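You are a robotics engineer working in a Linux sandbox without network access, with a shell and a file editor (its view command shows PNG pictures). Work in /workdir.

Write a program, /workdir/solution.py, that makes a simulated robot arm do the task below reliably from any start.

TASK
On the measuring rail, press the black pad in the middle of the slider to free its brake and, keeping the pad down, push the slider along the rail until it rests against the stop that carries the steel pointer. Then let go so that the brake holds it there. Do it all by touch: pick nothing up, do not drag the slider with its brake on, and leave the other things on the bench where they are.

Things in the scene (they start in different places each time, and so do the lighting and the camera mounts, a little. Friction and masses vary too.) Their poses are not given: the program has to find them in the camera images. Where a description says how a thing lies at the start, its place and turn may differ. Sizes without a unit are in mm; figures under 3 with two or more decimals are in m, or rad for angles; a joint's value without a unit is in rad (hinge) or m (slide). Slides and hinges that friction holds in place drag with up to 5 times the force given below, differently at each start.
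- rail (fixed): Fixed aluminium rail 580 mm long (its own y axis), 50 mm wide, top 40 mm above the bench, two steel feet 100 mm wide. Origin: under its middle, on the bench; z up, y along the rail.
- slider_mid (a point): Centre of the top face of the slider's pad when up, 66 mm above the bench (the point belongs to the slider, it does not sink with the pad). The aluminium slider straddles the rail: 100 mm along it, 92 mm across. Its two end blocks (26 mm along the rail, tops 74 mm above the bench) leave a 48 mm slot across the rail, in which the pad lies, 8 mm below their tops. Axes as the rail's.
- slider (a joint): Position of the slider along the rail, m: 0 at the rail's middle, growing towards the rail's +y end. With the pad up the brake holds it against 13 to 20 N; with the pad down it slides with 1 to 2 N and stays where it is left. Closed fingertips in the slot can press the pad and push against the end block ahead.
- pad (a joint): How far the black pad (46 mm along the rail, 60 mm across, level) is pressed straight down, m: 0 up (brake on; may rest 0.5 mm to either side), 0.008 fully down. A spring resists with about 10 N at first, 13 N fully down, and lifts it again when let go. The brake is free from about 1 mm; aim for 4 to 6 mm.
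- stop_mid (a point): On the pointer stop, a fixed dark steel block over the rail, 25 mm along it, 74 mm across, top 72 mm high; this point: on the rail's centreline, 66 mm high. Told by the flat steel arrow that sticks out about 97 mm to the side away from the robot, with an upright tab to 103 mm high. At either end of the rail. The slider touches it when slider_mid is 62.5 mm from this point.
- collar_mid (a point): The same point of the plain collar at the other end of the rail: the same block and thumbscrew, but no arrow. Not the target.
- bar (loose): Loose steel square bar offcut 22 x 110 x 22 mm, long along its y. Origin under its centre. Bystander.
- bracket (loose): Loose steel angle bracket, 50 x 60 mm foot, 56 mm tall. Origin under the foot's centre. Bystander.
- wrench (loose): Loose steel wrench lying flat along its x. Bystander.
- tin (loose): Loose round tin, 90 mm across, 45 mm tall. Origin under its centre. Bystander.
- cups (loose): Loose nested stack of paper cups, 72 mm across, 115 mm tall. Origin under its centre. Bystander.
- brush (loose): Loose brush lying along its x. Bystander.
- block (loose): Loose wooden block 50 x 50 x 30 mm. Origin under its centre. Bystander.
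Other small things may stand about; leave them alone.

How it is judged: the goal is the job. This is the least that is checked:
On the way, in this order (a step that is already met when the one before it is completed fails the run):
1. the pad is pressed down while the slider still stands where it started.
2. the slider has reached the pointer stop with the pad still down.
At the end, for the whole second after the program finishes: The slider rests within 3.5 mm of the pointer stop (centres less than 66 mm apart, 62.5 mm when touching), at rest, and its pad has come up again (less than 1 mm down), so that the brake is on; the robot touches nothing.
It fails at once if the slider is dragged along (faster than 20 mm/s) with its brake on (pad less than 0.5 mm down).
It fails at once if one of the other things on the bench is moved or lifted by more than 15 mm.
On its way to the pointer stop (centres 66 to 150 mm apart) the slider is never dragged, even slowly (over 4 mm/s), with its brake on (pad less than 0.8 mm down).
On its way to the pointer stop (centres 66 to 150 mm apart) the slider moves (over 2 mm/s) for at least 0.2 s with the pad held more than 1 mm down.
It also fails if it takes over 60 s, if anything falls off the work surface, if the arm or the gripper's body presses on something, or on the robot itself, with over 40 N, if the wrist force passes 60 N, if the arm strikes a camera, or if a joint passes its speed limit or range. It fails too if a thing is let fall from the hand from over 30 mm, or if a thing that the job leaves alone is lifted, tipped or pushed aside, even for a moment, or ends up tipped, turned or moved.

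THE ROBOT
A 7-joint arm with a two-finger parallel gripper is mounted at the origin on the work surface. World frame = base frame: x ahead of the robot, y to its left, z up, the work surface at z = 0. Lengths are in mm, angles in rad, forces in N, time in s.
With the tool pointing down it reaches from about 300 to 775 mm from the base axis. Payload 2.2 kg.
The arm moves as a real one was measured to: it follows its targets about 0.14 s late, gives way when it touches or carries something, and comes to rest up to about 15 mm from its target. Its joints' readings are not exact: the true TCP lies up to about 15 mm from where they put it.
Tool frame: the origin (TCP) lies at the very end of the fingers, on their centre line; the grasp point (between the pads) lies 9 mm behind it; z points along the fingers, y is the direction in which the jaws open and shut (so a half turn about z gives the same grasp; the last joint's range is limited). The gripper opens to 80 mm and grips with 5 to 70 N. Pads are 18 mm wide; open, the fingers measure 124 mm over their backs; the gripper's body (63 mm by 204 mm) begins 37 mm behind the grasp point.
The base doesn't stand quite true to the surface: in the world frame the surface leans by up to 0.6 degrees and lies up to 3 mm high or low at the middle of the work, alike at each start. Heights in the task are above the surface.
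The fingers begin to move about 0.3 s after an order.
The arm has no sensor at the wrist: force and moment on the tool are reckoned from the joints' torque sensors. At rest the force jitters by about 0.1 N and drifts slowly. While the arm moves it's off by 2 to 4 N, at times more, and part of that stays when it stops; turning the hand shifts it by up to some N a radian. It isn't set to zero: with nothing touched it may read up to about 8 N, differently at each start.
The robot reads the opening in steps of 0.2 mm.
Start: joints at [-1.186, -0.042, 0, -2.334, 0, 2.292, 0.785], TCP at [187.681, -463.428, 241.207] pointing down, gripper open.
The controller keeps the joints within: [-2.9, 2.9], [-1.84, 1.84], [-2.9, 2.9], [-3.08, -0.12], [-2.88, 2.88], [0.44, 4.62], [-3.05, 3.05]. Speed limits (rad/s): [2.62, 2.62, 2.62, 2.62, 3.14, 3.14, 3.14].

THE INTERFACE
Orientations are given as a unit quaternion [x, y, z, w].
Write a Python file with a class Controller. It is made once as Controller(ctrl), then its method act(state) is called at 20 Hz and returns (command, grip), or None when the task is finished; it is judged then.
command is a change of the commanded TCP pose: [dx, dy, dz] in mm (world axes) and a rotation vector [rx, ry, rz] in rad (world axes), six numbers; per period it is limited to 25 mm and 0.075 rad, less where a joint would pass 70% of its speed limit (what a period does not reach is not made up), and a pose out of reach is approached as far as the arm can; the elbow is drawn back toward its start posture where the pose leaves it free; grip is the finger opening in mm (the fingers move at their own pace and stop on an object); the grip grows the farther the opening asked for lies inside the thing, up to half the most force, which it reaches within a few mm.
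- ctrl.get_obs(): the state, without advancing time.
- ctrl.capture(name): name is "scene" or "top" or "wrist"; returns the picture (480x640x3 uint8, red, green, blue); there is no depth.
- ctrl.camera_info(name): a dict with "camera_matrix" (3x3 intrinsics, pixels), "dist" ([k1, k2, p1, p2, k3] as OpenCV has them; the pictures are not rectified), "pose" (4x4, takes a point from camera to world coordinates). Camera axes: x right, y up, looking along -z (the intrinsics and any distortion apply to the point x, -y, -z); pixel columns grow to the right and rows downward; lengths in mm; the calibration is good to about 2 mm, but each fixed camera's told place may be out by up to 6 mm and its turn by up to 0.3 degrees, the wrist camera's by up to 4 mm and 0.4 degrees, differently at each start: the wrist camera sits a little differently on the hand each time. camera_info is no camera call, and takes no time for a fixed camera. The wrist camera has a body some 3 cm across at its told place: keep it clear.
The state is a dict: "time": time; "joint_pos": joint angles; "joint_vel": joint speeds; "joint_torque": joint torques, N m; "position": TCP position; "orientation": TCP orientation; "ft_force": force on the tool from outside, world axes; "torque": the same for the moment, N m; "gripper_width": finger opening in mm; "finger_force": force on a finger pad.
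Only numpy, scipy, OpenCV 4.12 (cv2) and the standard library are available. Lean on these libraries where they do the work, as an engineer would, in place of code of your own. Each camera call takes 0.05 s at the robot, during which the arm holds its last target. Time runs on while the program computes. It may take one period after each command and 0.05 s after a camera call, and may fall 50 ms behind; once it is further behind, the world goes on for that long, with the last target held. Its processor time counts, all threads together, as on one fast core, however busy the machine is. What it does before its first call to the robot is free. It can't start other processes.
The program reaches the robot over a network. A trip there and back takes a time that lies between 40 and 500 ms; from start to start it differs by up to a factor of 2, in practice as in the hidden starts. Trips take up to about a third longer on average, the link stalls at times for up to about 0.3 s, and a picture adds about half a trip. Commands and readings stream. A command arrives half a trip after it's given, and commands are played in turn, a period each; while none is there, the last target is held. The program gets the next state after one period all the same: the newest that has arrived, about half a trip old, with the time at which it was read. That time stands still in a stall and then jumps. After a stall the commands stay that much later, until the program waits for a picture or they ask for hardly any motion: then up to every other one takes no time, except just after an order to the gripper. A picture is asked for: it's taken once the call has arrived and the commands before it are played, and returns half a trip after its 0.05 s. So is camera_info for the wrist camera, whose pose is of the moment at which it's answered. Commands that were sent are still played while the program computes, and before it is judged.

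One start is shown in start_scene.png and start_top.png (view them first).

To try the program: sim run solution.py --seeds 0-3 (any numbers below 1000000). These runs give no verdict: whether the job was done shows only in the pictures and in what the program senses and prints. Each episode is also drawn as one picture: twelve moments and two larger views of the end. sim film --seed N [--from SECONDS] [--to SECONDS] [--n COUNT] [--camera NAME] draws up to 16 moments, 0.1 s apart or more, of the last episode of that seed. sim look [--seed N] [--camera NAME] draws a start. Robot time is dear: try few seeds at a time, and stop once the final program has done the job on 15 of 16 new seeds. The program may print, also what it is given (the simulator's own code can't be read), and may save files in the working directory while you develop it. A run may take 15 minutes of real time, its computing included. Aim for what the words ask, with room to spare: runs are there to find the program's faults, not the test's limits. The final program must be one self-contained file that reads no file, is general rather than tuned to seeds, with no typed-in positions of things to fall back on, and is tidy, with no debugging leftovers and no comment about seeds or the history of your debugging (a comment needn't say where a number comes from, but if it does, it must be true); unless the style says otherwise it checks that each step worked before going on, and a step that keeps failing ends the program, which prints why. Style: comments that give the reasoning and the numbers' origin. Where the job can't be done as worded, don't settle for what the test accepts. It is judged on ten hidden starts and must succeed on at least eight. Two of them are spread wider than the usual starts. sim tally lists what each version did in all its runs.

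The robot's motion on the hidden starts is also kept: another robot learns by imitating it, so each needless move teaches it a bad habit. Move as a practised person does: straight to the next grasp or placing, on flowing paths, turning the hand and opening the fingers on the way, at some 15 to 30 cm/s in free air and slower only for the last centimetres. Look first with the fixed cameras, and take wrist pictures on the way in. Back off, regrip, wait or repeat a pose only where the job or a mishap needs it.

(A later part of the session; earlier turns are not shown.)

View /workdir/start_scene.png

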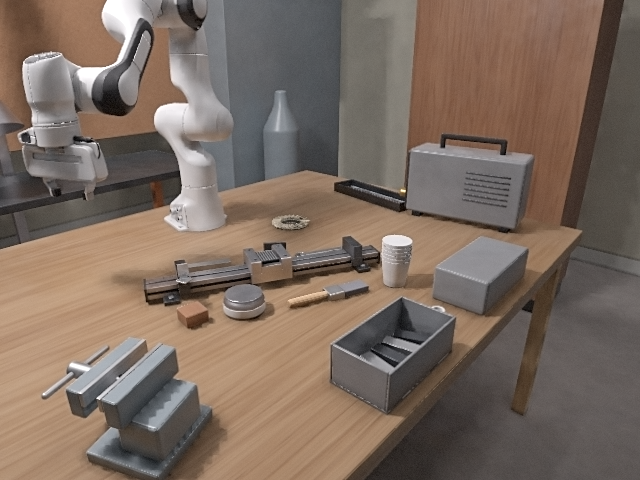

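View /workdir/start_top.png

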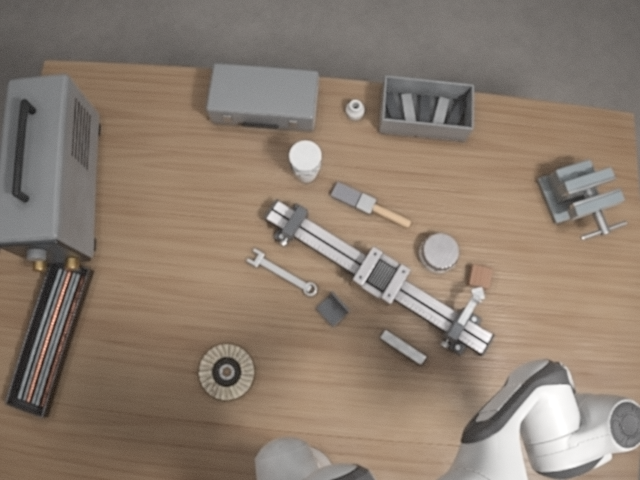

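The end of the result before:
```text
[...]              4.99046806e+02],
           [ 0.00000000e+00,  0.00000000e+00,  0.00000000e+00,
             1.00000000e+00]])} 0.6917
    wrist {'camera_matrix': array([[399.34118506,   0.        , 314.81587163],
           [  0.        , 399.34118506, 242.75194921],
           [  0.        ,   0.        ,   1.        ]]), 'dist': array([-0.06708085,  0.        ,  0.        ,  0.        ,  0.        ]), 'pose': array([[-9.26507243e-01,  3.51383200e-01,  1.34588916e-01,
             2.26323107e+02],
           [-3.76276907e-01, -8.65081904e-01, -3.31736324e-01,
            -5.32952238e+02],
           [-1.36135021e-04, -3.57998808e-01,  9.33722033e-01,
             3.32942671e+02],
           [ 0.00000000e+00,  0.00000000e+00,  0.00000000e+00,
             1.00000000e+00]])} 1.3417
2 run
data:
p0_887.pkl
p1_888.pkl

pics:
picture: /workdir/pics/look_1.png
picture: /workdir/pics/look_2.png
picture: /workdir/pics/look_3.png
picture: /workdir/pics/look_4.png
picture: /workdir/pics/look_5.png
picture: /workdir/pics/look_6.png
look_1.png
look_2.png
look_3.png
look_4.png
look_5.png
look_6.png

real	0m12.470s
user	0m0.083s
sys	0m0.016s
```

```bash
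cd /workdir; python3 -c "
import cv2,numpy as np,pickle,glob
ims=[cv2.imread('pics/look_%d.png'%i) for i in range(1,7)]
print(ims[0].shape)
cv2.imwrite('m.png',np.vstack([np.hstack(ims[:3]),np.hstack(ims[3:])]))
r=[]
for f in sorted(glob.glob('data/p*')):
    d=pickle.load(open(f,'rb')); r.append(np.hstack([d[n][...,::-1] for n in ('top','scene','wrist')]))
cv2.imwrite('m2.png',np.vstack(r))
"
```

View /workdir/m.png

View /workdir/m2.png

```text
(480, 640, 3)
```

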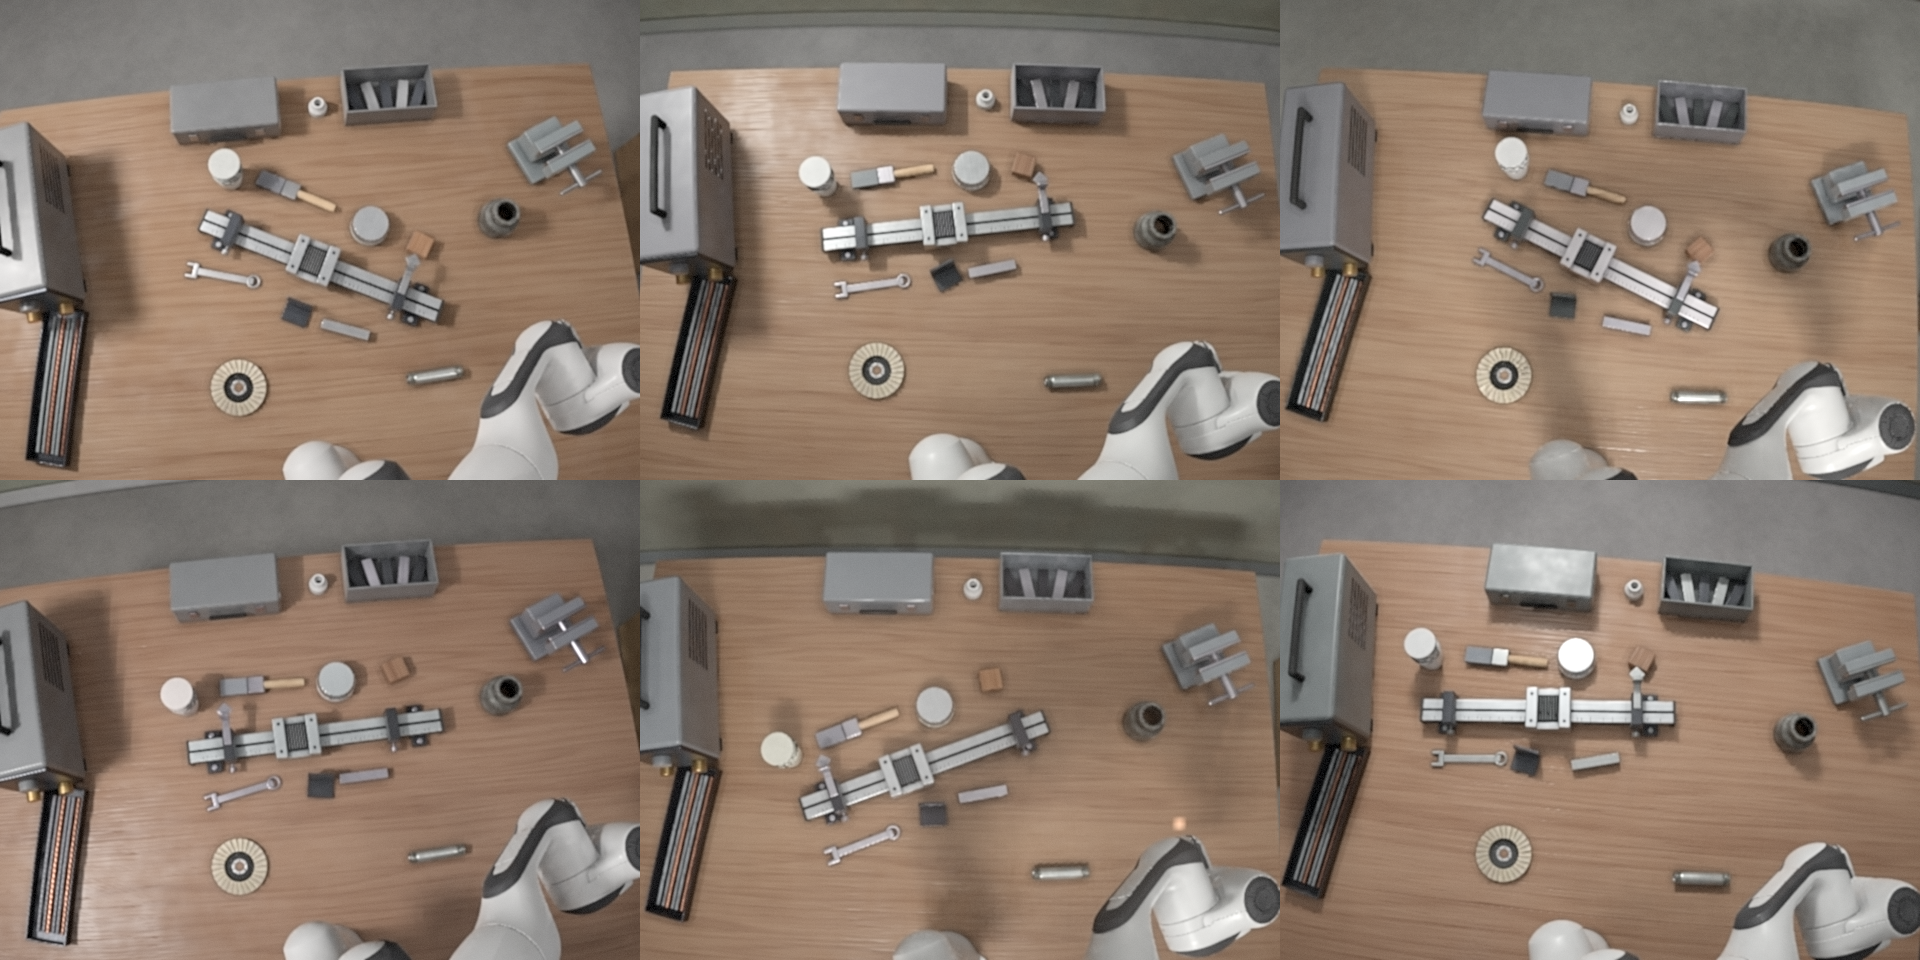

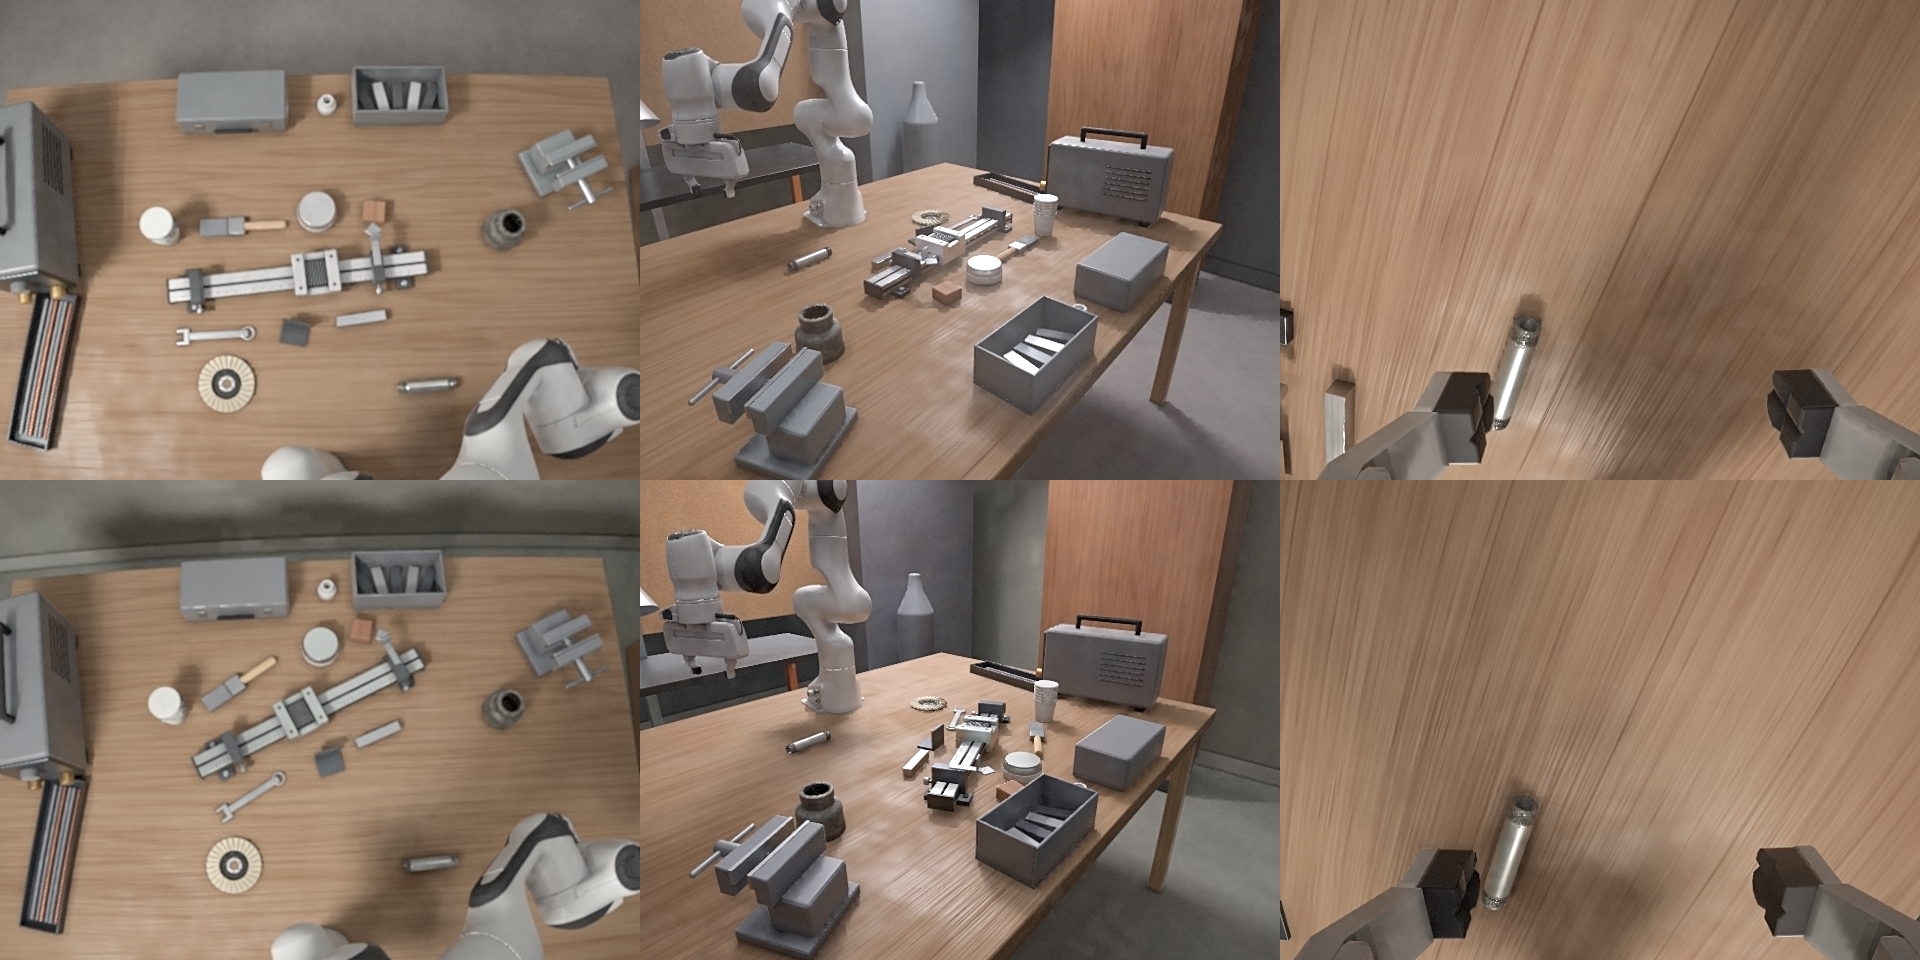

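```bash
cd /workdir; cat > lib.py <<'E'
import cv2,numpy as np,pickle,glob
def project(info,P):
    P=np.asarray(P,float); T=info['pose']; c=(P-T[:3,3])@T[:3,:3]
    x=c[...,0]/-c[...,2]; y=-c[...,1]/-c[...,2]
    k=1+info['dist'][0]*(x*x+y*y); K=info['camera_matrix']
    return np.stack([K[0,0]*x*k+K[0,2],K[1,1]*y*k+K[1,2]],-1)
def rect(img,info,z,x0,x1,y0,y1,res):
    X,Y=np.meshgrid(np.arange(x1,x0,-res),np.arange(y1,y0,-res),indexing='ij')
    uv=project(info,np.stack([X,Y,X*0+z],-1)).astype(np.float32)
    return cv2.remap(img,uv[...,0],uv[...,1],cv2.INTER_CUBIC)
E
python3 -c "
from lib import *
r=[]
for f in sorted(glob.glob('data/p*')):
    d=pickle.load(open(f,'rb')); r.append(rect(d['top'],d['top_info'],70,250,750,-400,400,0.5)[...,::-1])
cv2.imwrite('m.png',np.vstack(r))
"
```

View /workdir/m.png

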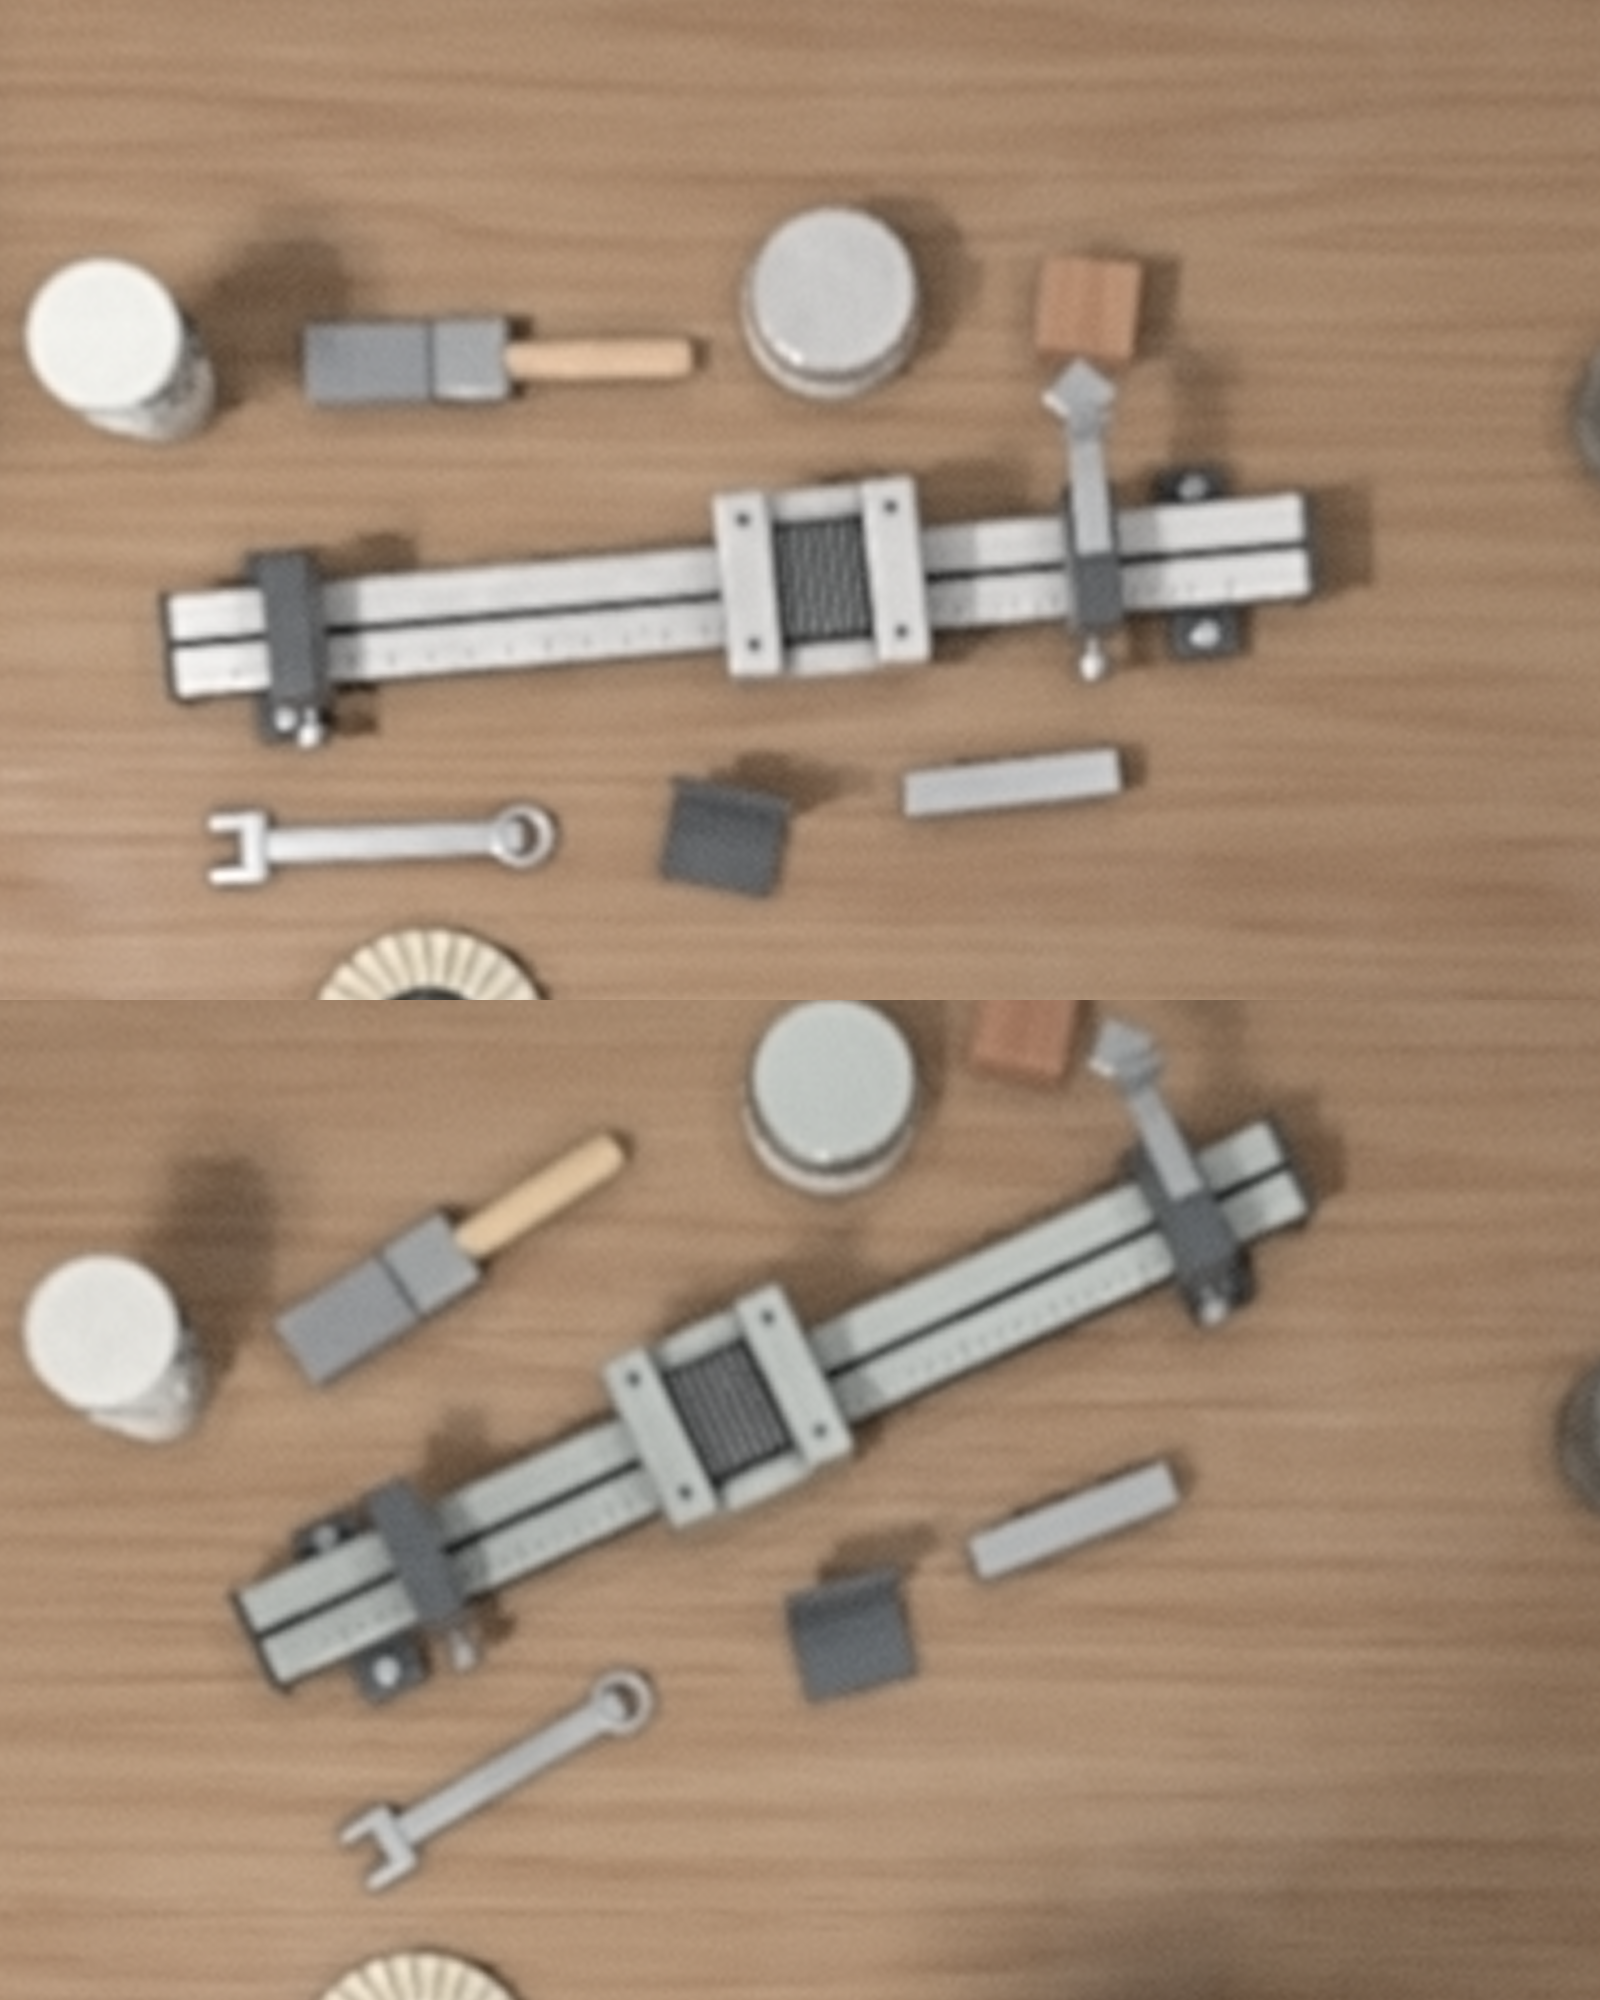

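```bash
cd /workdir; for s in $(seq 8 37); do sim look --seed $s --camera top >/dev/null; done; ls pics | wc -l
cat > vis.py <<'E'
import cv2
import numpy as np
from scipy.ndimage import uniform_filter1d

RAIL_TOP, PAD_TOP, BLOCK_TOP, STOP_TOP = 40.0, 66.0, 74.0, 72.0
UP = np.array([0.0, 0.0, 1.0])

class Failure(Exception):
    pass

def project(cam, points):
    pose = cam["pose"]
    local = (points - pose[:3, 3]) @ pose[:3, :3]
    xy = local[..., :2] * [1, -1] / -local[..., 2:]
    k1, k2, _, _, k3 = cam["dist"]
    r2 = np.sum(xy * xy, axis=-1, keepdims=True)
    k = cam["camera_matrix"]
    return xy * (1 + r2 * (k1 + r2 * (k2 + r2 * k3))) * [k[0, 0], k[1, 1]] + k[:2, 2]

def rail_axes(yaw):
    return np.array([np.cos(yaw), np.sin(yaw), 0.0]), np.array([-np.sin(yaw), np.cos(yaw), 0.0])

def plan_view(image, cam, origin, yaw, xs, ys):
    across, along = rail_axes(yaw)
    grid = origin + xs[:, None, None] * across + ys[None, :, None] * along
    return cv2.remap(image, project(cam, grid).astype(np.float32), None, cv2.INTER_LINEAR)

def light_and_wood(image):
    rgb = image.astype(np.float32)
    light = rgb.mean(axis=2)
    return light, (rgb[..., 0] - rgb[..., 2]) / (light + 20)

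def slider_template(yaw, step):
    g = np.arange(-72, 72.1, step / 3)
    n = len(g) // 3
    g = (np.arange(3 * (n | 1)) - (3 * (n | 1) - 1) / 2) * step / 3
    x = np.abs(g[:, None] * np.cos(yaw) + g * np.sin(yaw))
    y = np.abs(-g[:, None] * np.sin(yaw) + g * np.cos(yaw))
    body = (x < 46) & (y < 50)
    metal = body | (x < 25)
    light = metal.astype(np.float32)
    light[(x < 30) & (y < 24)] = -1.2
    return [cv2.resize(t, None, fx=1 / 3, fy=1 / 3, interpolation=cv2.INTER_AREA) for t in (light, 1 - metal.astype(np.float32))]

STEP = 3.0
YAWS = np.radians(np.arange(-90, 90, 6))
TEMPLATES = [slider_template(a, STEP) for a in YAWS]

def find_slider(image, cam):
    xs, ys = np.arange(200, 860, STEP), np.arange(-480, 480, STEP)
    maps = light_and_wood(plan_view(image, cam, BLOCK_TOP * UP, 0, xs, ys))
    best = []
    for yaw, templates in zip(YAWS, TEMPLATES):
        a, b = (cv2.matchTemplate(m, t, cv2.TM_CCOEFF_NORMED) for m, t in zip(maps, templates))
        _, score, _, (col, row) = cv2.minMaxLoc(np.minimum(a, b))
        half = len(templates[0]) // 2
        best.append((score, yaw, xs[row + half], ys[col + half]))
    score, yaw, x, y = max(best)
    far = max([b[0] for b in best if np.hypot(b[2]-x,b[3]-y)>40]+[0])
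    return np.array([x, y, BLOCK_TOP]), yaw, score, far

def fit_rail(image, cam, centre, yaw):
    xs, ys = np.arange(-50, 50.1, 1.0), np.arange(-300, 301, 6.0)
    origin = np.array([*centre[:2], RAIL_TOP])
    light, wood = light_and_wood(plan_view(image, cam, origin, yaw, xs, ys))
    groove = np.minimum(np.roll(light, 8, 0), np.roll(light, -8, 0)) - light
    groove[:8] = groove[-8:] = 0
    groove[:, np.abs(ys) < 60] = 0
    rows = groove.argmax(axis=0)
    good = groove.max(axis=0) > 0.4 * np.percentile(groove.max(axis=0), 80)
    pts = np.c_[ys, xs[rows]][good].astype(np.float32)
    # consensus
    slopes = np.arange(-0.12, 0.121, 0.004)[:, None, None]
    offs = np.arange(-15, 15.1, 1.0)[None, :, None]
    near = np.abs(pts[:, 1] - slopes * pts[:, 0] - offs) < 2.5
    i, j = np.unravel_index(near.sum(axis=2).argmax(), near.shape[:2])
    slope, off = np.polyfit(*pts[near[i, j]].T, 1)
    return origin + off * rail_axes(yaw)[0], yaw - np.arctan(slope), near[i, j].sum()

def find_stops(image, cam, centre, yaw):
    xs, ys = np.arange(-40, 110.1, 1.0), np.arange(-460, 461, 1.0)
    light, wood = light_and_wood(plan_view(image, cam, np.array([*centre[:2], STOP_TOP]), yaw, xs, ys))
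    def band(m, lo, hi):
        return m[(xs >= lo) & (xs <= hi)].mean(axis=0)
    prof = band(light, -22, 0)
    grey = band(wood, -22, 0)
    inner = uniform_filter1d(prof, 23)
    flank = uniform_filter1d(prof, 13)
    dark = np.minimum(np.roll(flank, 24), np.roll(flank, -24)) - inner
    arrow = uniform_filter1d(band(wood, 55, 90), 11)
    bench = np.median(band(wood, 55, 90))
    out = []
    for side in (-1, 1):
        i = np.argmax(np.where(side * ys > 60, dark, -np.inf))
        out.append((ys[i], dark[i], 1 - arrow[i - 4:i + 5].min() / bench))
    return out
E
cat > t1.py <<'E'
from vis import *
import pickle,glob,time
ds=[pickle.load(open(f,'rb')) for f in sorted(glob.glob('data/p*'))]
items=[(d['top'],d['top_info']) for d in ds]+[(cv2.imread(f)[...,::-1].copy(),ds[0]['top_info']) for f in sorted(glob.glob('pics/look*'))+['start_top.png']]
T=[]
for im,cam in items:
    t=time.process_time()
    c,yaw,s,far=find_slider(im,cam)
    o,y2,n=fit_rail(im,cam,c,yaw)
    ac,al=rail_axes(y2); c2=c+ac*((o-c)@ac)
    st=find_stops(im,cam,c2,y2)
    print(c.round(),'%.1f %.1f sc %.2f far %.2f n %d d %.1f'%(np.degrees(yaw),np.degrees(y2),s,far,n,(o-c)@ac),np.round(st,2).tolist(),'%.2f'%(time.process_time()-t))
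    v=plan_view(im,cam,c2,y2,np.arange(-80,170,1.5),np.arange(-400,400,1.5))[...,::-1].copy()
    for y,_,a in st: cv2.circle(v,(int((y+400)/1.5),53),3,(0,0,255) if a==max(q[2] for q in st) else (255,0,0),-1)
    cv2.circle(v,(267,53),3,(0,255,0),-1)
    T.append(v)
while len(T)%4: T.append(T[0]*0)
cv2.imwrite('m.png',np.vstack([np.hstack(T[i:i+4]) for i in range(0,len(T),4)]))
E
python3 t1.py
```

View /workdir/m.png

```text
36
[458.  -9.  74.] 6.0 5.1 sc 0.75 far 0.40 n 62 d 3.2 [[-64.0, 56.55, -0.02], [254.0, 51.92, -0.0]] 0.24
[542.  36.  74.] 24.0 24.6 sc 0.70 far 0.46 n 65 d 4.2 [[-62.0, 46.04, -0.0], [162.0, 25.62, 0.07]] 0.22
[488.  -3.  74.] -24.0 -22.9 sc 0.64 far 0.33 n 64 d 2.0 [[-318.0, 40.71, -0.03], [181.0, 39.99, 0.02]] 0.21
[470. -57.  74.] 0.0 -2.6 sc 0.75 far 0.34 n 63 d 4.4 [[-170.0, 46.52, -0.01], [238.0, 38.03, 0.91]] 0.24
[452.  84.  74.] 18.0 19.4 sc 0.75 far 0.40 n 62 d 2.3 [[-145.0, 32.82, 0.73], [66.0, 54.0, -0.0]] 0.23
[596.  81.  74.] 6.0 7.4 sc 0.71 far 0.43 n 66 d 4.0 [[-289.0, 39.73, -0.17], [218.0, 69.88, 0.03]] 0.24
[500.  69.  74.] 24.0 26.3 sc 0.64 far 0.42 n 63 d 3.4 [[-205.0, 69.82, 0.03], [61.0, 52.56, -0.09]] 0.23
[533. -54.  74.] -18.0 -18.0 sc 0.73 far 0.41 n 62 d 2.6 [[-206.0, 77.72, 0.16], [141.0, 56.4, 0.89]] 0.23
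[575.   6.  74.] 0.0 -1.6 sc 0.76 far 0.43 n 64 d 2.9 [[-188.0, 54.01, 0.82], [61.0, 47.09, -0.02]] 0.21
[488.  75.  74.] -18.0 -18.5 sc 0.73 far 0.48 n 62 d 3.6 [[-61.0, 49.22, 0.06], [142.0, 48.06, 0.73]] 0.23
[482.  15.  74.] -12.0 -10.2 sc 0.76 far 0.35 n 62 d 3.2 [[-249.0, 67.64, 0.02], [163.0, 40.57, 1.0]] 0.23
[524.  81.  74.] -12.0 -13.4 sc 0.74 far 0.45 n 67 d 1.3 [[-176.0, 52.92, -0.01], [62.0, 42.0, 0.0]] 0.23
[551.  12.  74.] -12.0 -14.6 sc 0.79 far 0.34 n 61 d 3.5 [[-163.0, 35.17, -0.05], [332.0, 33.55, 0.06]] 0.24
[569.  15.  74.] 6.0 4.8 sc 0.68 far 0.37 n 66 d 3.6 [[-232.0, 41.5, 0.91], [178.0, 78.25, 0.16]] 0.18
[503.  75.  74.] -12.0 -9.8 sc 0.69 far 0.45 n 62 d 0.5 [[-272.0, 46.33, -0.26], [244.0, 63.63, 0.89]] 0.16
[473. -36.  74.] 18.0 15.0 sc 0.74 far 0.42 n 67 d 0.7 [[-180.0, 45.55, -0.06], [243.0, 61.95, 1.02]] 0.16
[548. 117.  74.] -12.0 -13.1 sc 0.76 far 0.44 n 67 d 2.8 [[-193.0, 81.76, 0.98], [220.0, 57.18, -0.12]] 0.16
[461.  -9.  74.] 6.0 6.7 sc 0.69 far 0.40 n 59 d 2.2 [[-61.0, 38.79, 0.16], [234.0, 81.74, 0.01]] 0.16
[596. -33.  74.] -12.0 -8.8 sc 0.67 far 0.41 n 64 d 2.2 [[-228.0, 77.97, 0.92], [160.0, 45.01, -0.08]] 0.16
[437.  21.  74.] 6.0 4.4 sc 0.75 far 0.34 n 64 d 4.1 [[-209.0, 38.63, -0.04], [196.0, 39.09, 0.98]] 0.16
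[554.  24.  74.] -12.0 -12.7 sc 0.69 far 0.38 n 64 d 3.7 [[-213.0, 51.36, 0.98], [174.0, 51.85, 0.06]] 0.16
[428. -72.  74.] 0.0 -1.5 sc 0.73 far 0.39 n 63 d 0.1 [[-221.0, 74.69, 0.81], [61.0, 51.62, -0.0]] 0.17
[449. 108.  74.] 18.0 15.5 sc 0.75 far 0.43 n 64 d 0.9 [[-252.0, 51.61, 1.06], [448.0, 69.18, 0.87]] 0.16
[536.  18.  74.] 0.0 -3.1 sc 0.69 far 0.42 n 65 d 3.6 [[-174.0, 43.26, -0.06], [62.0, 57.79, 0.02]] 0.15
[497.   6.  74.] -30.0 -27.8 sc 0.83 far 0.37 n 65 d 3.5 [[-216.0, 77.58, 0.95], [159.0, 50.39, -0.04]] 0.16
[ 548. -189.   74.] 12.0 12.5 sc 0.79 far 0.40 n 61 d 4.2 [[-173.0, 37.57, 0.79], [201.0, 50.02, 0.03]] 0.17
[617. -51.  74.] 6.0 5.0 sc 0.76 far 0.42 n 63 d 4.3 [[-62.0, 41.74, -0.02], [180.0, 54.84, 0.8]] 0.19
[485.  87.  74.] 6.0 4.1 sc 0.75 far 0.00 n 67 d 4.8 [[-286.0, 50.44, -0.02], [200.0, 62.42, -0.01]] 0.22
[491. -54.  74.] -24.0 -24.3 sc 0.71 far 0.41 n 65 d 3.4 [[-139.0, 76.81, 0.09], [243.0, 52.48, 0.87]] 0.22
[455.  -6.  74.] 18.0 19.8 sc 0.81 far 0.35 n 68 d 2.6 [[-164.0, 38.81, 0.01], [180.0, 30.22, 0.89]] 0.21
[443.  33.  74.] 24.0 24.9 sc 0.74 far 0.40 n 64 d 2.1 [[-253.0, 62.62, 0.92], [166.0, 43.35, -0.04]] 0.22
[539.  36.  74.] 36.0 36.6 sc 0.69 far 0.41 n 63 d 2.4 [[-192.0, 45.66, 1.01], [220.0, 64.11, -0.03]] 0.21
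[497.  33.  74.] 6.0 6.0 sc 0.70 far 0.37 n 61 d 1.9 [[-62.0, 45.3, 0.15], [140.0, 46.29, 0.79]] 0.20
[422.  99.  74.] 18.0 18.7 sc 0.77 far 0.33 n 60 d 3.4 [[-260.0, 43.53, 0.0], [159.0, 46.46, 0.91]] 0.17
[563.  93.  74.] 0.0 -2.2 sc 0.77 far 0.40 n 68 d 1.4 [[-199.0, 76.49, 0.93], [223.0, 70.53, -0.07]] 0.17
[518. 102.  74.] 12.0 10.5 sc 0.80 far 0.46 n 63 d 3.5 [[-169.0, 68.79, -0.03], [218.0, 48.82, 1.02]] 0.19
[572.  18.  74.] 0.0 2.0 sc 0.63 far 0.44 n 62 d 4.9 [[-61.0, 42.42, 0.04], [182.0, 40.97, 0.75]] 0.21
[542.  78.  74.] -24.0 -26.3 sc 0.73 far 0.37 n 66 d 4.4 [[-197.0, 47.57, 1.01], [152.0, 39.85, 0.0]] 0.24
[ 449. -153.   74.] -36.0 -34.1 sc 0.66 far 0.38 n 66 d 3.1 [[-406.0, 53.02, -0.02], [61.0, 45.29, -0.05]] 0.20
```

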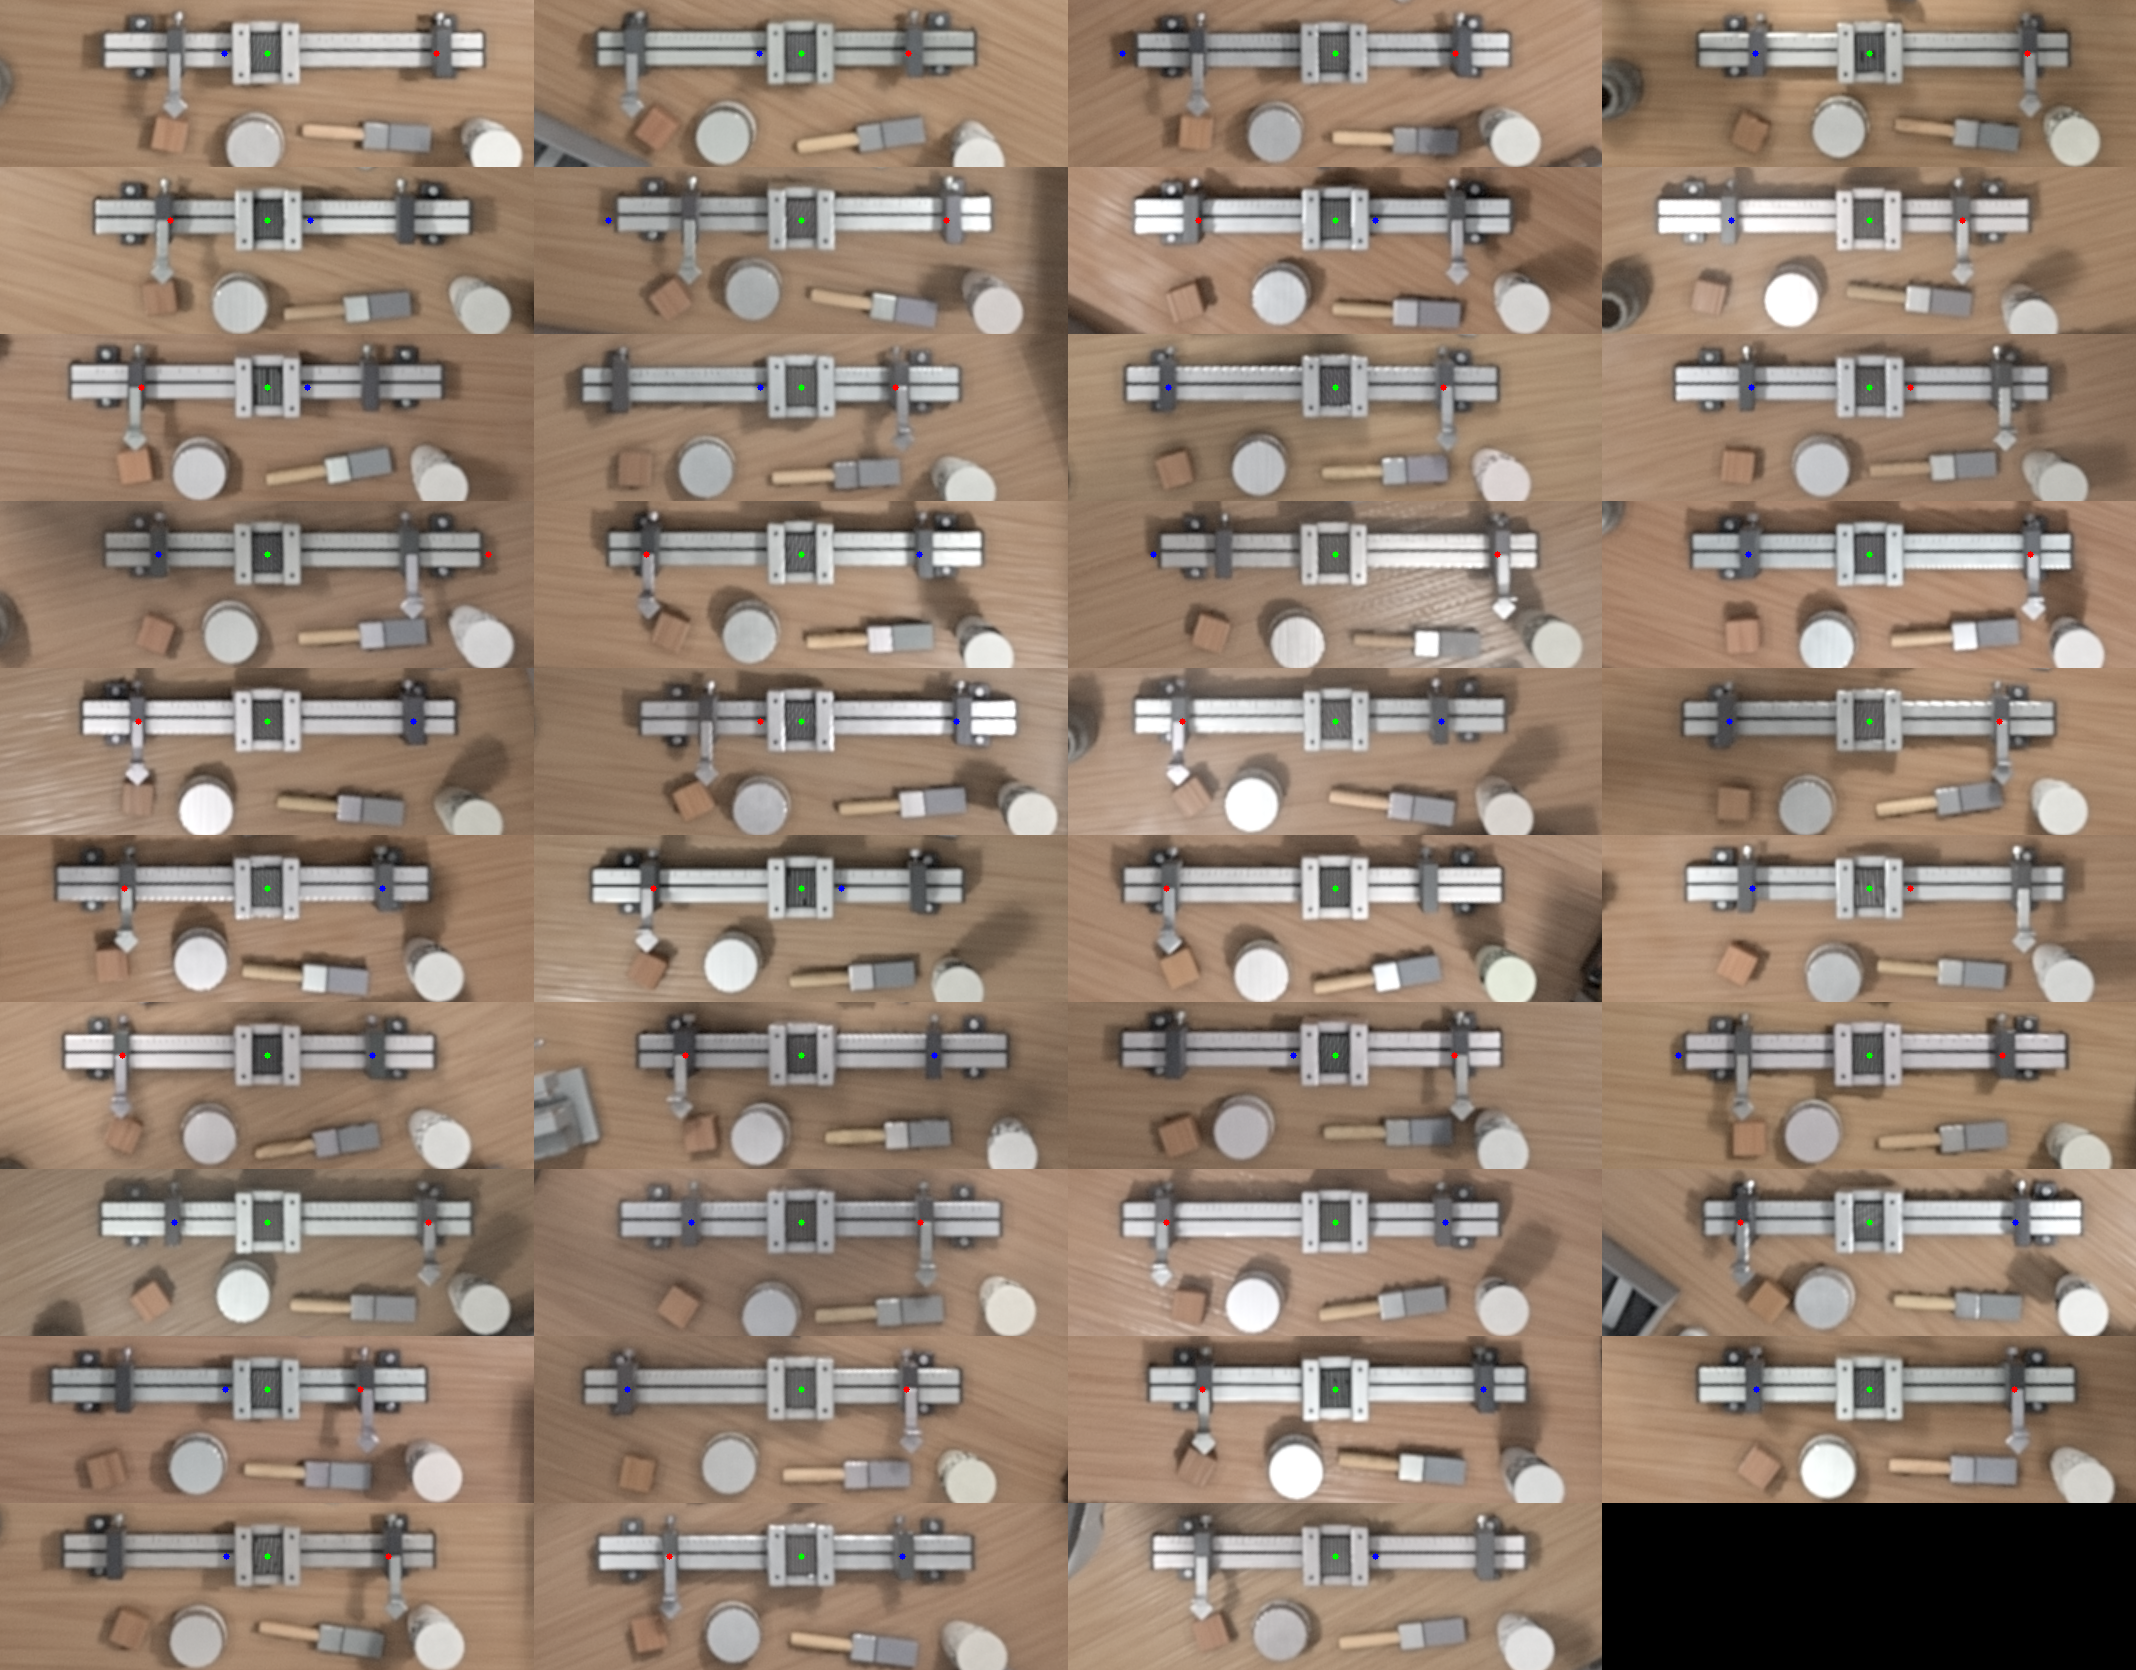

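```bash
cd /workdir; cat > t2.py <<'E'
from vis import *
import pickle,glob,time
d=pickle.load(open(sorted(glob.glob('data/p*'))[0],'rb'));im,cam=d['top'],d['top_info']
c,yaw,s,far=find_slider(im,cam)
o,y2,n=fit_rail(im,cam,c,yaw)
ac,al=rail_axes(y2); c2=c+ac*((o-c)@ac)
xs, ys = np.arange(-40, 110.1, 1.0), np.arange(-460, 461, 1.0)
v=plan_view(im, cam, np.array([*c2[:2], STOP_TOP]), y2, xs, ys)
light, wood = light_and_wood(v)
prof=light[(xs>=-22)&(xs<=0)].mean(0)
print(prof[::8].round()); print(uniform_filter1d(prof,23)[::8].round());print(uniform_filter1d(prof,13)[::8].round())
print(find_stops(im,cam,c2,y2))
cv2.imwrite('m.png',cv2.resize(v[...,::-1],None,fx=2,fy=2))
E
python3 t2.py
```

View /workdir/m.png

```text
[123. 121. 118. 116. 114. 113. 116. 120. 122. 126. 128. 129. 130. 130.
 131. 130. 131. 132. 133. 133. 134. 133. 132. 104.  93.  85.  79. 121.
 190. 189. 189. 187. 185. 187. 184. 185. 155. 130. 120.  95.  99.  99.
 138. 161. 175. 183. 181. 181. 146. 129. 115. 157. 213. 212. 196.  99.
 103. 103. 112.  98.  89. 215. 208. 211. 158. 166. 177. 181. 184. 185.
 183. 183. 184. 185. 186. 186. 190. 187. 189. 192. 187. 187. 188. 191.
 190. 190. 169. 113. 100.  89. 110. 111. 131. 188. 196. 203. 205. 207.
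 141. 145. 148. 154. 154. 155. 155. 155. 154. 152. 152. 152. 150. 148.
 146. 146. 146. 147.]
[121. 120. 118. 116. 114. 115. 117. 120. 123. 126. 128. 129. 129. 130.
 130. 131. 131. 132. 133. 133. 133. 133. 124. 110.  95.  86.  95. 131.
 169. 189. 188. 187. 187. 186. 185. 175. 156. 135. 116. 105.  99. 112.
 133. 158. 173. 179. 181. 170. 152. 130. 132. 161. 196. 204. 162. 124.
 102. 106. 103. 102. 139. 178. 209. 192. 177. 168. 175. 181. 183. 184.
 184. 184. 185. 185. 186. 187. 188. 189. 190. 189. 188. 187. 189. 190.
 190. 183. 158. 127. 102.  99. 104. 117. 144. 174. 195. 201. 205. 187.
 164. 143. 148. 152. 154. 155. 155. 155. 154. 153. 152. 151. 149. 148.
 147. 146. 146. 147.]
[121. 120. 118. 116. 114. 114. 117. 120. 123. 126. 128. 129. 130. 130.
 130. 130. 131. 132. 133. 133. 134. 133. 129. 109.  93.  85.  82. 128.
 185. 189. 189. 187. 186. 187. 185. 180. 156. 131. 117. 101. 100. 104.
 134. 161. 175. 181. 181. 176. 151. 129. 116. 159. 211. 214. 168. 102.
 104. 106. 105.  94. 124. 202. 210. 198. 168. 167. 177. 182. 183. 185.
 183. 184. 185. 185. 185. 186. 189. 189. 190. 190. 187. 187. 189. 190.
 190. 189. 163. 120. 100.  94. 107. 110. 140. 184. 196. 202. 205. 203.
 154. 135. 149. 153. 154. 155. 155. 155. 154. 153. 152. 151. 149. 148.
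 147. 146. 146. 147.]
[(np.float64(-64.0), np.float32(56.554237), np.float32(-0.015868068)), (np.float64(254.0), np.float32(51.91877), np.float32(-0.0017192364))]
```

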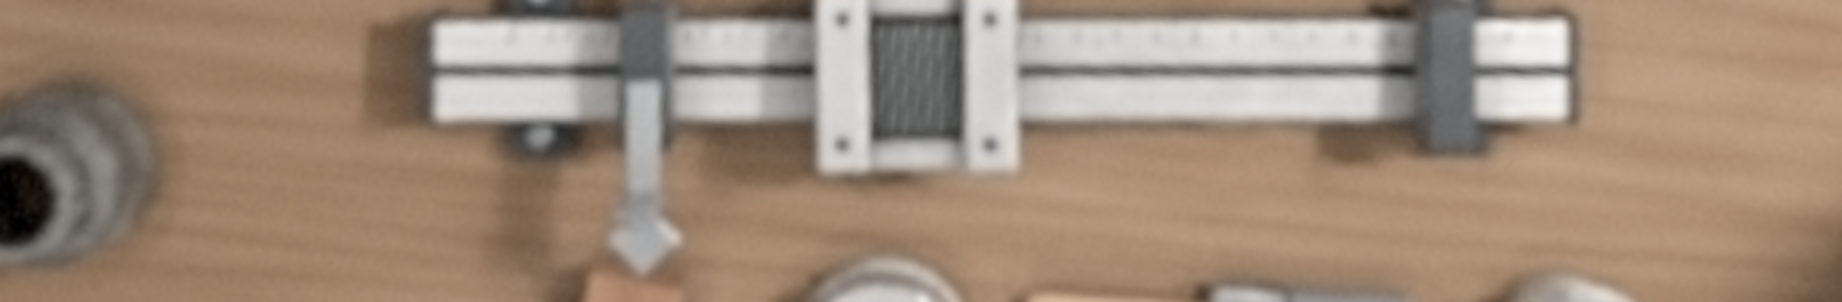

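```bash
cd /workdir; python3 - <<'E'
s=open('vis.py').read()
s=s[:s.index('def find_stops')]+'''def find_pointer(image, cam, centre, yaw):
    xs, ys = np.arange(42, 80.1, 1.0), np.arange(-450, 451, 1.0)
    _, wood = light_and_wood(plan_view(image, cam, np.array([*centre[:2], STOP_TOP]), yaw, xs, ys))
    profile = uniform_filter1d(wood.mean(axis=0), 15)
    contrast = (np.minimum(np.roll(profile, 26), np.roll(profile, -26)) - profile) / np.median(profile)
    contrast[(np.abs(ys) < 60) | (np.abs(ys) > 420)] = 0
    i = contrast.argmax()
    return ys[i], contrast[i], contrast[np.abs(ys - ys[i]) > 40].max()
'''
open('vis.py','w').write(s)
s=open('t1.py').read()
s=s.replace('find_stops','find_pointer').replace("for y,_,a in st: cv2.circle(v,(int((y+400)/1.5),53),3,(0,0,255) if a==max(q[2] for q in st) else (255,0,0),-1)","cv2.circle(v,(int((st[0]+400)/1.5),53),3,(0,0,255),-1)")
open('t1.py','w').write(s)
E
python3 t1.py | cut -d' ' -f1- | awk '{print $(NF-3),$(NF-2),$(NF-1)}' | paste - - -
cat vis.py > exp1.py; cat >> exp1.py <<'E'

import pickle,os
from scipy.spatial.transform import Rotation as Rot
class Controller:
    def __init__(s, ctrl):
        s.c=ctrl; s.g=s.run(); s.log=[]; s.pics=[]; s.tag=''
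    def act(s, st):
        s.st=st
        try: r=next(s.g)
        except StopIteration:
            pickle.dump(dict(log=s.log,pics=s.pics,**s.meta),open('/workdir/data/e1_%d.pkl'%os.getpid(),'wb')); return None
        s.log.append(dict(st,cmd=s.p.copy(),tag=s.tag)); return r
    def step(s,p,R=None):
        d=p-s.p; s.p=p.copy(); w=np.zeros(3)
        if R is not None: w=(R*s.R.inv()).as_rotvec(); s.R=R
        return np.r_[d,w],0.0
    def move(s,p,T,R=None,lin=False):
        p0,R0=s.p.copy(),s.R; n=int(T*20); w=(R*R0.inv()).as_rotvec() if R is not None else np.zeros(3)
        for i in range(1,n+1):
            u=i/n; u=u if lin else u*u*(3-2*u)
            yield s.step(p0+(p-p0)*u,Rot.from_rotvec(w*u)*R0)
    def pic(s):
        im=s.c.capture('wrist'); info=s.c.camera_info('wrist'); s.pics.append((im,info,s.c.get_obs(),s.tag))
    def run(s):
        s.p=s.st['position'].copy(); s.R=Rot.from_quat(s.st['orientation'])
        im=s.c.capture('top'); cam=s.c.camera_info('top')
        c,yaw,_,_=find_slider(im,cam); o,yaw,n=fit_rail(im,cam,c,yaw); ac,al=rail_axes(yaw)
        y,_,_=find_pointer(im,cam,c,yaw); s.meta=dict(c=c,yaw=yaw,y=y,top=im,top_info=cam)
        R=Rot.from_matrix(np.c_[ac,-al,-UP])
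        s.tag='go'; yield from s.move(c+UP*50,2.6,R)
        s.tag='wait'; yield from s.move(s.p,0.6); s.pic()
        e=c+UP*50-s.st['position']; print('err',e)
        e[2]=0
        s.tag='down'; yield from s.move(c+e+UP*8,0.8)
        s.tag='press'; yield from s.move(c+e+UP*-12,1.0,lin=True)
        f0=s.st['ft_force'][2]
        while s.st['ft_force'][2]-f0<20 and s.p[2]>25:
            yield s.step(s.p-UP*0.4)
        s.tag='hold'; yield from s.move(s.p,0.5); s.pic()
        s.tag='slide'; yield from s.move(s.p+al*np.sign(y)*(abs(y)-62.5+20),3)
        s.tag='hold2'; yield from s.move(s.p,0.7); s.pic()
        s.tag='up'; yield from s.move(s.p+UP*70-al*np.sign(y)*10,2)
        s.tag='hold3'; yield from s.move(s.p,0.5); s.pic()
E
sim run exp1.py --seeds 1; python3 -c "import matplotlib"; ls data pics | grep -v look
```

```text
[-139.0, 0.93, 0.37]	[-254.0, 0.91, 0.14]	[-207.0, 0.88, 0.11]
[242.0, 0.87, 0.21]	[-158.0, 0.94, 0.04]	[-167.0, 0.98, 0.17]
[185.0, 1.02, 0.24]	[140.0, 0.85, 0.13]	[-199.0, 0.92, 0.11]
[153.0, 0.83, 0.12]	[169.0, 0.99, 0.13]	[205.0, 0.83, 0.05]
[219.0, 0.96, 0.15]	[-230.0, 0.93, 0.11]	[254.0, 0.57, 0.03]
[247.0, 0.86, 0.04]	[-194.0, 0.79, 0.04]	[-142.0, 0.95, 0.06]
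[-236.0, 0.65, 0.12]	[201.0, 0.91, 0.05]	[-211.0, 0.84, 0.25]
[-233.0, 0.76, 0.22]	[-249.0, 1.01, 0.03]	[234.0, 0.9, 0.02]
[-220.0, 0.86, 0.08]	[-182.0, 0.84, 0.13]	[190.0, 0.82, 0.17]
[-190.0, 0.82, 0.19]	[244.0, 0.89, 0.06]	[188.0, 0.89, 0.01]
[-261.0, 0.76, 0.14]	[-190.0, 1.04, 0.07]	[151.0, 0.85, 0.21]
[166.0, 0.88, 0.15]	[-197.0, 0.78, 0.04]	[224.0, 1.01, 0.05]
[193.0, 0.9, 0.1]	[-196.0, 0.97, 0.17]	[-201.0, 0.81, 0.14]
seed 1: ran (19.28 s, 0.05 s of it while the program computed)
  peaks (forces smoothed over 0.04 s; joint_speed as a share of its limit): {'wrist_N': 39.7, 'joint_speed': 0.2}
  printed:
    err [ 3.62101309 -0.62773514  1.58247344]
seed 1 drawn, picture: /workdir/pics/film_3_1.png
1 run
data:
e1_3188.pkl
p0_887.pkl
p1_888.pkl

pics:
film_3_1.png
Traceback (most recent call last):
  File "<string>", line 1, in <module>
    import matplotlib
ModuleNotFoundError: No module named 'matplotlib'
```

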